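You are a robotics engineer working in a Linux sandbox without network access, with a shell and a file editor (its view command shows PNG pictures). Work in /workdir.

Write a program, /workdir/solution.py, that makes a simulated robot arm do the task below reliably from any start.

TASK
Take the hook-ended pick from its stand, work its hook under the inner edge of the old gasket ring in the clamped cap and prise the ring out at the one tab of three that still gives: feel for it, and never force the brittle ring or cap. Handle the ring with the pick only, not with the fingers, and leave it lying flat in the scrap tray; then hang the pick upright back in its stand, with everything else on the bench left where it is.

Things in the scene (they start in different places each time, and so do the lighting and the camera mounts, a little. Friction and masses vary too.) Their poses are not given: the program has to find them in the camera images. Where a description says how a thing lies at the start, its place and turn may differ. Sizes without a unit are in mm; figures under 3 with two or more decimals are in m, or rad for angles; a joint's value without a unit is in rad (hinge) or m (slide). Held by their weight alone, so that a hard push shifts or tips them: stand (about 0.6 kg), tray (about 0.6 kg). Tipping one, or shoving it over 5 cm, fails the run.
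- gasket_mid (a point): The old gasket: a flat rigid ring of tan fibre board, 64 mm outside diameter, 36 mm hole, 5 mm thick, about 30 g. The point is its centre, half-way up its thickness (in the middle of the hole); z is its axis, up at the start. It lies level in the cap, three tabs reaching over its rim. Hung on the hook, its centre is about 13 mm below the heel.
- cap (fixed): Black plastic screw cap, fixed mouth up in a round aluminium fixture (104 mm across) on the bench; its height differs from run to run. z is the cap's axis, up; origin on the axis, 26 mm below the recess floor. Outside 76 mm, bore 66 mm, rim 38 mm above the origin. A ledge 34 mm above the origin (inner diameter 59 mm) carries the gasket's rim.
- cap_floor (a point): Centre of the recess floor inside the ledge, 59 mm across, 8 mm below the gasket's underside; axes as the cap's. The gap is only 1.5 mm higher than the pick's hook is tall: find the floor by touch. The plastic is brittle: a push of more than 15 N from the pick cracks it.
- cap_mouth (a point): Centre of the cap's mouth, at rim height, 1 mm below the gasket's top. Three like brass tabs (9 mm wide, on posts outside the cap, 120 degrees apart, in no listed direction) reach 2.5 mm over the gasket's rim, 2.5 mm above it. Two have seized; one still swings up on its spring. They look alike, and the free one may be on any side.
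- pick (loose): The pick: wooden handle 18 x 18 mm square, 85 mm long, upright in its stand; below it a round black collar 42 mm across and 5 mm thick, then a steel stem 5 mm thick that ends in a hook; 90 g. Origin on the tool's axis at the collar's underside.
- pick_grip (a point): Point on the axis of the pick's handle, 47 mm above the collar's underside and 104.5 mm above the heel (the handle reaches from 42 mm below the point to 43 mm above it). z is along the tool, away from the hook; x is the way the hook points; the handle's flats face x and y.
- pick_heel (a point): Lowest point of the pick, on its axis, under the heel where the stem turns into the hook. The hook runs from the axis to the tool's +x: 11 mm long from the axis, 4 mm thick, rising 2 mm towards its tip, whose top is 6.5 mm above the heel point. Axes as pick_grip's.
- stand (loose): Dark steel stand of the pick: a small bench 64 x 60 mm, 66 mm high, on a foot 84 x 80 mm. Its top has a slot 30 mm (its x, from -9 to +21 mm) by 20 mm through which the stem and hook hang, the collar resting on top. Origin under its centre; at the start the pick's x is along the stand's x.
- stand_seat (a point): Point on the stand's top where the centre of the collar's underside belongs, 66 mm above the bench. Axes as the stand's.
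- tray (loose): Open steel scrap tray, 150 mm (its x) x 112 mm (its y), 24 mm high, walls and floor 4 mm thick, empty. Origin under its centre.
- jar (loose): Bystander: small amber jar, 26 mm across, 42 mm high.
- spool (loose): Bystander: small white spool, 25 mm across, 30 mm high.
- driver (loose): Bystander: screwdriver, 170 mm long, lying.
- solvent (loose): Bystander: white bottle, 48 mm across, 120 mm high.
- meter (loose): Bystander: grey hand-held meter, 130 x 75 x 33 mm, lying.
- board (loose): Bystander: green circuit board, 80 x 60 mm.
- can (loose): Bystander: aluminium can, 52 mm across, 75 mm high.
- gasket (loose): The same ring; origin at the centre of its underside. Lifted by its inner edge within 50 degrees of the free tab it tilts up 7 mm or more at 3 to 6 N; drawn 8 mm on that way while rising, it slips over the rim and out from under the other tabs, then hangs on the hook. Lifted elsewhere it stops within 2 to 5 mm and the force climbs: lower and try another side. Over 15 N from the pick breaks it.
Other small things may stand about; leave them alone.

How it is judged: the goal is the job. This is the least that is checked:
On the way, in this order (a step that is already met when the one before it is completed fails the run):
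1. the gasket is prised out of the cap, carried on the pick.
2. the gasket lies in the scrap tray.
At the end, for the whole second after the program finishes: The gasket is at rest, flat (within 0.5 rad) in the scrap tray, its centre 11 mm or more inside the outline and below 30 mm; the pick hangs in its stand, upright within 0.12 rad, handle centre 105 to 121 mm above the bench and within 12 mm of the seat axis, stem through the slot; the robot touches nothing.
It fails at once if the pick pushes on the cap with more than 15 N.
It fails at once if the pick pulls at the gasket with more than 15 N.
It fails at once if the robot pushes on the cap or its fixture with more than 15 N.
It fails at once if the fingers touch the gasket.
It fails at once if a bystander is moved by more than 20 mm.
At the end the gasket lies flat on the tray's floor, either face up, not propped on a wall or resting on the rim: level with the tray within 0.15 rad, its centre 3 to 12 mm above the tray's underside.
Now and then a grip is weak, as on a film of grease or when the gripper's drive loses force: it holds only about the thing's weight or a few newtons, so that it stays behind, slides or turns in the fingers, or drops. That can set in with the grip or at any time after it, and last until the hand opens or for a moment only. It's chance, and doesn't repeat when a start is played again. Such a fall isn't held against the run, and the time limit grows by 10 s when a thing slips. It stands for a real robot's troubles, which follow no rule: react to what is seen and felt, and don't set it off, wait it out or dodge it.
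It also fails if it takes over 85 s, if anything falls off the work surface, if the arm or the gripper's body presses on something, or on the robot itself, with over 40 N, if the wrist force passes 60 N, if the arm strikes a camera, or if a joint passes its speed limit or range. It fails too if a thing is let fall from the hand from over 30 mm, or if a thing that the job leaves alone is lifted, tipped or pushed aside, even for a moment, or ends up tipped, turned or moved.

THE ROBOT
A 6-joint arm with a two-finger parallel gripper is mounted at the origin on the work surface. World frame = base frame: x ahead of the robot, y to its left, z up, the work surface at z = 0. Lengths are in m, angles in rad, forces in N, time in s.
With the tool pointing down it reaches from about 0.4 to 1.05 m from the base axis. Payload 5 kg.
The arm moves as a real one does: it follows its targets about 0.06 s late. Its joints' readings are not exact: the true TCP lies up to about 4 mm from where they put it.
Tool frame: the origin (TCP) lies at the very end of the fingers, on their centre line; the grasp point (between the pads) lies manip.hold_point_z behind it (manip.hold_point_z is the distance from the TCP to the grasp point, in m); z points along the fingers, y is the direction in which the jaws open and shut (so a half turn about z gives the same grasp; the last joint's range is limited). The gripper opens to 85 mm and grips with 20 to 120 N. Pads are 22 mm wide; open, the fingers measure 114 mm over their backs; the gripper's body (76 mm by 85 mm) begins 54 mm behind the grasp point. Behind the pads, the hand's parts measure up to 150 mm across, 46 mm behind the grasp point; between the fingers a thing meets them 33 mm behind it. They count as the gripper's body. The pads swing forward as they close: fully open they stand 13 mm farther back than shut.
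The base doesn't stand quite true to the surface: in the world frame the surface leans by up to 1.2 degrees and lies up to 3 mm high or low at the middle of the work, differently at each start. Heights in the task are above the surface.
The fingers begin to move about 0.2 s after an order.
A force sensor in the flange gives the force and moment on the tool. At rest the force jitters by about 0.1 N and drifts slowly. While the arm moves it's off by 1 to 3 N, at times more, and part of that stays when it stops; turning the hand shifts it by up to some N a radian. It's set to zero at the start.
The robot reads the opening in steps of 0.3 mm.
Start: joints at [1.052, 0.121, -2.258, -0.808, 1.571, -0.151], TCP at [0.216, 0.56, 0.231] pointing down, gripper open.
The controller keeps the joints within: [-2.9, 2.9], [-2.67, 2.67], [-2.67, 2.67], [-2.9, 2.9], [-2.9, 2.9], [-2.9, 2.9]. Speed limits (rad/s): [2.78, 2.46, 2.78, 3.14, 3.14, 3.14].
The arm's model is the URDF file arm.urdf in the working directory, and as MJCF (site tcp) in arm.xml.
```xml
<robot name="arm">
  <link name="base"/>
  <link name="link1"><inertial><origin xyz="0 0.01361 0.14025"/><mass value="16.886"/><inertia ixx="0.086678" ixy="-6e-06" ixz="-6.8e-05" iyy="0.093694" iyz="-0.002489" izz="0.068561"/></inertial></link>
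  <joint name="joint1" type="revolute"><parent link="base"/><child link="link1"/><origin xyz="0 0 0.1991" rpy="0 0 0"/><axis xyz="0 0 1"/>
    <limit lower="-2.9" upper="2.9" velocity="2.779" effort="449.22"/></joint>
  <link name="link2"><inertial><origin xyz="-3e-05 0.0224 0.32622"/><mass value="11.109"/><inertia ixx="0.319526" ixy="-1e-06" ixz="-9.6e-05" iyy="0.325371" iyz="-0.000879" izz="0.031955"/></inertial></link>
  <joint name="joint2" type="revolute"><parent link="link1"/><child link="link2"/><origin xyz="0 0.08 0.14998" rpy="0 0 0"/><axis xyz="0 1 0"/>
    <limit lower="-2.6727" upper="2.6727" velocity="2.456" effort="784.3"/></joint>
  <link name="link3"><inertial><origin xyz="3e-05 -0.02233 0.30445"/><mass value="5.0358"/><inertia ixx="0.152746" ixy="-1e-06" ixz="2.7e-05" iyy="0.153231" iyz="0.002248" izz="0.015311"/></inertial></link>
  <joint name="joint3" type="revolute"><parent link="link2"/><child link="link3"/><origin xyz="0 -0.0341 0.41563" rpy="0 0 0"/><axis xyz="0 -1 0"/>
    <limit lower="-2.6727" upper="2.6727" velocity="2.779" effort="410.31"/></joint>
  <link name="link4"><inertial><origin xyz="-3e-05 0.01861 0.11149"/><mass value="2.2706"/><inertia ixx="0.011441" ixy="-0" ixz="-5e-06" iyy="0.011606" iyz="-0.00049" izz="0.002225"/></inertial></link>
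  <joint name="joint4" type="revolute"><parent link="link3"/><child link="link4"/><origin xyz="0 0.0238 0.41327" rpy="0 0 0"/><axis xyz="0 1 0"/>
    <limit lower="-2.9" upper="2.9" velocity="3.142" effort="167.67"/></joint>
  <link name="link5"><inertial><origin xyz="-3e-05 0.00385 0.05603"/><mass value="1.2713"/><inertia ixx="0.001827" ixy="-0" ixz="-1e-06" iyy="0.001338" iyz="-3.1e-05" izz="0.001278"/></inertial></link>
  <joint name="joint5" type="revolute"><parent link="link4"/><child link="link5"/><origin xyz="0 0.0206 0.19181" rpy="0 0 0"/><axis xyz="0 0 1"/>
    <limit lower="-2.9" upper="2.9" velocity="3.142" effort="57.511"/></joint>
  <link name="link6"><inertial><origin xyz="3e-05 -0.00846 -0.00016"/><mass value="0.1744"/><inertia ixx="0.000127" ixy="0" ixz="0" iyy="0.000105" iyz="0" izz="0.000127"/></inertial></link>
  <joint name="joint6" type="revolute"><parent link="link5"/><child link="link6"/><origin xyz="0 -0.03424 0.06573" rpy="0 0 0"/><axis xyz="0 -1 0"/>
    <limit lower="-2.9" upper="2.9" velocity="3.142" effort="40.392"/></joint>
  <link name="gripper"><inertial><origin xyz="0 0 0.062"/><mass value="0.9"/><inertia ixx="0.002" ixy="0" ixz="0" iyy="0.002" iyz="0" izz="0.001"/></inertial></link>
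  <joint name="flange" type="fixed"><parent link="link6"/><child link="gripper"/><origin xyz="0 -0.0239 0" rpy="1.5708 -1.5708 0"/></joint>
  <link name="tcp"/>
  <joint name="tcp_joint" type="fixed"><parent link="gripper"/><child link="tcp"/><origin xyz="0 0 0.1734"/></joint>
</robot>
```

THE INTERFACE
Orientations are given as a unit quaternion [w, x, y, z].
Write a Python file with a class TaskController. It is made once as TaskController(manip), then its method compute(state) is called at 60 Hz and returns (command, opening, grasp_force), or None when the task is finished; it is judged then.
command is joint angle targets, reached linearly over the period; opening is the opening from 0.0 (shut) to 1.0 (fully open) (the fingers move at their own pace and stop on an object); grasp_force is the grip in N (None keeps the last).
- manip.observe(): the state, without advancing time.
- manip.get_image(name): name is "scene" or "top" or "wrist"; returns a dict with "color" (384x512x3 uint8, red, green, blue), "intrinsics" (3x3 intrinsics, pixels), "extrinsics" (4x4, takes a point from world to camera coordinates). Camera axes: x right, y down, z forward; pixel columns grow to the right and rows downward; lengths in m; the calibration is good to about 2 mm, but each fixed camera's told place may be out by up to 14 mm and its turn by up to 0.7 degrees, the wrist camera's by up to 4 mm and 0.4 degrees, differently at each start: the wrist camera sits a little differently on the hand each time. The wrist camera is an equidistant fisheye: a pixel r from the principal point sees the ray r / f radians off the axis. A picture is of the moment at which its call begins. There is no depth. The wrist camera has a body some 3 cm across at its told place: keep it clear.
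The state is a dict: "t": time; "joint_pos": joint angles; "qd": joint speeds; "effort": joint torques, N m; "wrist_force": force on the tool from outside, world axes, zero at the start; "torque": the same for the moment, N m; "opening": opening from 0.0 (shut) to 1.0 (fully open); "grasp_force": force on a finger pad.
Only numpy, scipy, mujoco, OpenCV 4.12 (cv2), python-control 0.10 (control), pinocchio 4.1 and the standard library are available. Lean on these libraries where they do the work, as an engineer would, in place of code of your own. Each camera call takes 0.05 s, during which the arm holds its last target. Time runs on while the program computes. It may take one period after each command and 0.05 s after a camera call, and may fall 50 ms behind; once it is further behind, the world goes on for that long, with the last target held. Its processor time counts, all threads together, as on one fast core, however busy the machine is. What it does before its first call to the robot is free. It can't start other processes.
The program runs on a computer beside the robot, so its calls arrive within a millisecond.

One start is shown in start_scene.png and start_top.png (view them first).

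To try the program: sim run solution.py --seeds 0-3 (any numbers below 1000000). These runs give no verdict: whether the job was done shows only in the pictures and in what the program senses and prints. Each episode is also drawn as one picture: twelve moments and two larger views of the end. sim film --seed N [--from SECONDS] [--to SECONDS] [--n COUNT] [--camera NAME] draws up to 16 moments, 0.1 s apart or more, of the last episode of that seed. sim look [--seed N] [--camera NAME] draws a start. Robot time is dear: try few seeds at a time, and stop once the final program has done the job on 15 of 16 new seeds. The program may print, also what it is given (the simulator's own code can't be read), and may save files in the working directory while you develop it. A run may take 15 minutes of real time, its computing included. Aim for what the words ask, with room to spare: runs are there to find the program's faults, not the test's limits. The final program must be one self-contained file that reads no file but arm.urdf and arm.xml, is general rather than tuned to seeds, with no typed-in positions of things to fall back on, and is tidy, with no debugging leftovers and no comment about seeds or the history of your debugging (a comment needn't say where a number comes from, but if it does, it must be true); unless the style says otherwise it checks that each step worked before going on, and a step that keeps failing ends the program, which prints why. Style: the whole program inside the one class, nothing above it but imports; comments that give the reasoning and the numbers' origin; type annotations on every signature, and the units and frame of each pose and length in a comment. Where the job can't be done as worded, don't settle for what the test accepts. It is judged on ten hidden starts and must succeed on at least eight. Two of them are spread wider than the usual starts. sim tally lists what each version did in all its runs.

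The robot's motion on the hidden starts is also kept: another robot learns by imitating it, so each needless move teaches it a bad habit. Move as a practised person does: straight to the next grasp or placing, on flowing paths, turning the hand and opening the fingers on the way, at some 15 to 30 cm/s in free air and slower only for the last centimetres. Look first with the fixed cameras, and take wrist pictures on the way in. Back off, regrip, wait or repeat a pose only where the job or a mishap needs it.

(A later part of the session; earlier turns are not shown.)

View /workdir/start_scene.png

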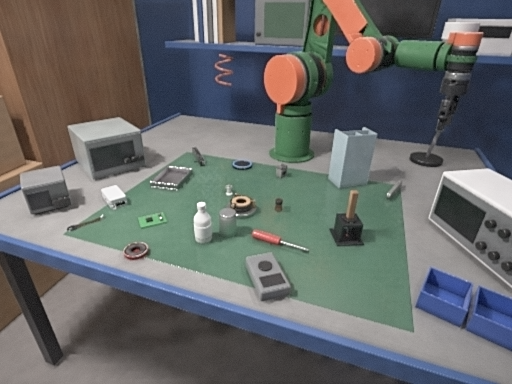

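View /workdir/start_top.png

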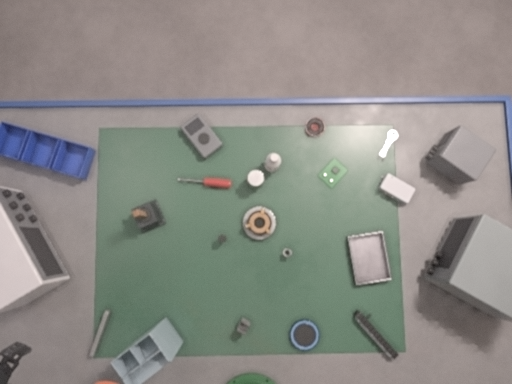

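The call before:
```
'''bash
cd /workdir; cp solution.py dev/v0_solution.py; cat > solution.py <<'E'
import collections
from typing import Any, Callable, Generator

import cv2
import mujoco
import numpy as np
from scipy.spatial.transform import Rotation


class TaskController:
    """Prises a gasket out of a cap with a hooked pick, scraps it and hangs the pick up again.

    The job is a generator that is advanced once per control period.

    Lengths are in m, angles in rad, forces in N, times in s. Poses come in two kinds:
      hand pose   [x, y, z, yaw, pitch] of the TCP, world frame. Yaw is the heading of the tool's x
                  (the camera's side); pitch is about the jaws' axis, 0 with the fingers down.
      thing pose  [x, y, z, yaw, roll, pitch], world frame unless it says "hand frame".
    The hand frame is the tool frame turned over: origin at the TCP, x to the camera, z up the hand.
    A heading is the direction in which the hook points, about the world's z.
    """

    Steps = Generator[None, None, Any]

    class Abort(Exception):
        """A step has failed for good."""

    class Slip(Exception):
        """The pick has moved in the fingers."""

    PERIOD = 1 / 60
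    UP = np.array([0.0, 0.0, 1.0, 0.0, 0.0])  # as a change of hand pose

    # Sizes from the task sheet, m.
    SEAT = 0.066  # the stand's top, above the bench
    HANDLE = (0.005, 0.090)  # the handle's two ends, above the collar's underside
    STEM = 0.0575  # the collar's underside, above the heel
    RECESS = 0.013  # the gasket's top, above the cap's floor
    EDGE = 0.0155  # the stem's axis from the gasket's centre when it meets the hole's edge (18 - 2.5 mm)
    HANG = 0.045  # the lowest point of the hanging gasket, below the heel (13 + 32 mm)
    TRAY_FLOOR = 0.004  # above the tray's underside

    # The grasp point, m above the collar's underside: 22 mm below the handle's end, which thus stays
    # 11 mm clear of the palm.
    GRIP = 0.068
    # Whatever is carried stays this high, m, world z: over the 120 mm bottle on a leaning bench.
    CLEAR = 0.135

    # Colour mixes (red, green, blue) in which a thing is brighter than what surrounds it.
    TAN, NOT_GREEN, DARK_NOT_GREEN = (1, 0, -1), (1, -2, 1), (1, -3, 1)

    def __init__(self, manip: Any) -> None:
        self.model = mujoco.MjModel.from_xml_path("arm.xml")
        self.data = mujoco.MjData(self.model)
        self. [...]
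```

View /workdir/dev/z.png

View /workdir/dev/f.png

```text
seed 1: ran (42.1 s, 0.05 s of it while the program computed)
  peaks (forces smoothed over 0.04 s; joint_speed as a share of its limit): {'wrist_N': 15.59, 'joint_speed': 0.64}
  printed:
    4.5 s: the pick has moved in the fingers; taking a new grip.
seed 1 drawn, picture: /workdir/pics/film_26_1.png
  0.0 ring [0.5168 0.0585 0.045 ] 0.5878
  0.0 tray [ 0.5965 -0.203   0.0002 -0.1046] 0.8913
  1.6 stand [ 0.4557  0.3287 -0.0046 -0.3227 -0.0068 -0.0002] 0.8326
  1.6 stand [ 0.4555  0.3289 -0.0063 -0.3251 -0.0047  0.0055] 0.678
  1.6 stand [ 0.4564  0.327  -0.0144  1.2413 -0.0048  0.007 ] 0.5508
  2.3 stand [ 0.4546  0.3296 -0.0068 -0.3374 -0.0047  0.012 ] 0.7728
  2.3 stand [ 0.4543  0.3294 -0.0072 -0.3382 -0.0059  0.0163] 0.77
  2.3 handle [ 0.4539  0.33   -0.0075 -0.352 ] 0.7459
  4.5    grip True [ -4.1 272. ] 0.04517
  5.5 feel _hang_pick 8 False ahead -0.3 side -0.2 z 5.4 pk 3.3
  5.6 feel _hang_pick 2.5 True ahead -0.3 side -0.2 z 2.7 pk 1.5
  5.6    grip True [-4.1 -1. ] 0.9365
  6.5 stand [ 0.4541  0.3294 -0.0059 -0.3291 -0.0157  0.0211] 0.7127
  6.5 stand [ 0.4538  0.3293 -0.0061 -0.329  -0.0177  0.0232] 0.7423
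  6.5 handle [ 0.4535  0.3298 -0.0064 -0.3368] 0.6139
  8.7    grip False [ 0.1 -0.7] 0.8639
 10.3    grip False [-0.1 -1.1] 0.8947
 10.3 ring [0.5255 0.0405 0.0348] 0.8345
 11.2    grip False [-0.1 -1.8] 0.8952
 11.2 ring [0.5252 0.0404 0.0336] 0.7146
 13.4 feel _enter_cap 2.5 True ahead -2.9 side -0.1 z -13.0 pk 2.7
 15.0 feel _try_tab 2 True ahead 18.1 side 0.0 z -12.3 pk 1.8
 16.2 feel _try_tab 7.5 True ahead 17.3 side 0.2 z -7.5 pk 8.4
 16.2    grip False [-0.2 -0.8] 0.86
 20.1 feel _try_tab 2 True ahead 18.0 side -0.0 z -12.3 pk 1.9
 22.0 feel _try_tab 7.5 False ahead 17.0 side -0.3 z -3.3 pk 5.2
 22.0    grip False [-0.1 -1.2] 0.8279
 23.0 feel _draw_out 6 False ahead 24.6 side 0.0 z 2.8 pk 4.7
 23.7 feel _draw_out 5 False ahead 26.5 side 0.3 z 12.6 pk 4.0
 23.8    grip False [-0.1  1. ] 0.8347
 25.0    grip False [0.1 1.2] 0.8575
 25.0 ring [0.5345 0.0572 0.0466] 0.2255
 25.0 on_hook True
 26.4    grip False [0.2 7.6] 0.8937
 26.4 tray [ 0.6059 -0.222  -0.0015 -0.1082] 0.9725
 27.3    grip False [-0.   7.2] 0.8676
 27.3 tray [ 0.6057 -0.2226 -0.0038 -0.1094] 0.8855
 30.3    grip False [-0.  8.] 0.8809
 30.3 ring [ 0.5794 -0.2164  0.0048] 0.1646
 30.3 on_hook True
 30.4    grip False [-0.   7.1] 0.8484
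 30.4 tray [ 0.6057 -0.2229 -0.0028 -0.1096] 0.7878
 31.2    grip False [0.  9.1] 0.873
 31.2 tray [ 0.6055 -0.2226 -0.0035 -0.107 ] 0.8218
 34.3    grip False [-0.   6.9] 0.8581
 34.3 ring [ 0.6125 -0.2328 -0.0023] 0.9632
 37.3    grip False [-0.   4.1] 0.8492
 38.6 feel _hang_pick 8 False ahead -0.3 side -0.4 z 5.1 pk 2.7
 39.2 feel _hang_pick 2.5 True ahead 0.1 side 0.0 z 1.1 pk 1.4
 39.2    grip False [0.1 5.5] 0.8844
 40.6 handle [ 0.4537  0.3298 -0.0063 -0.3378] 0.6318
```

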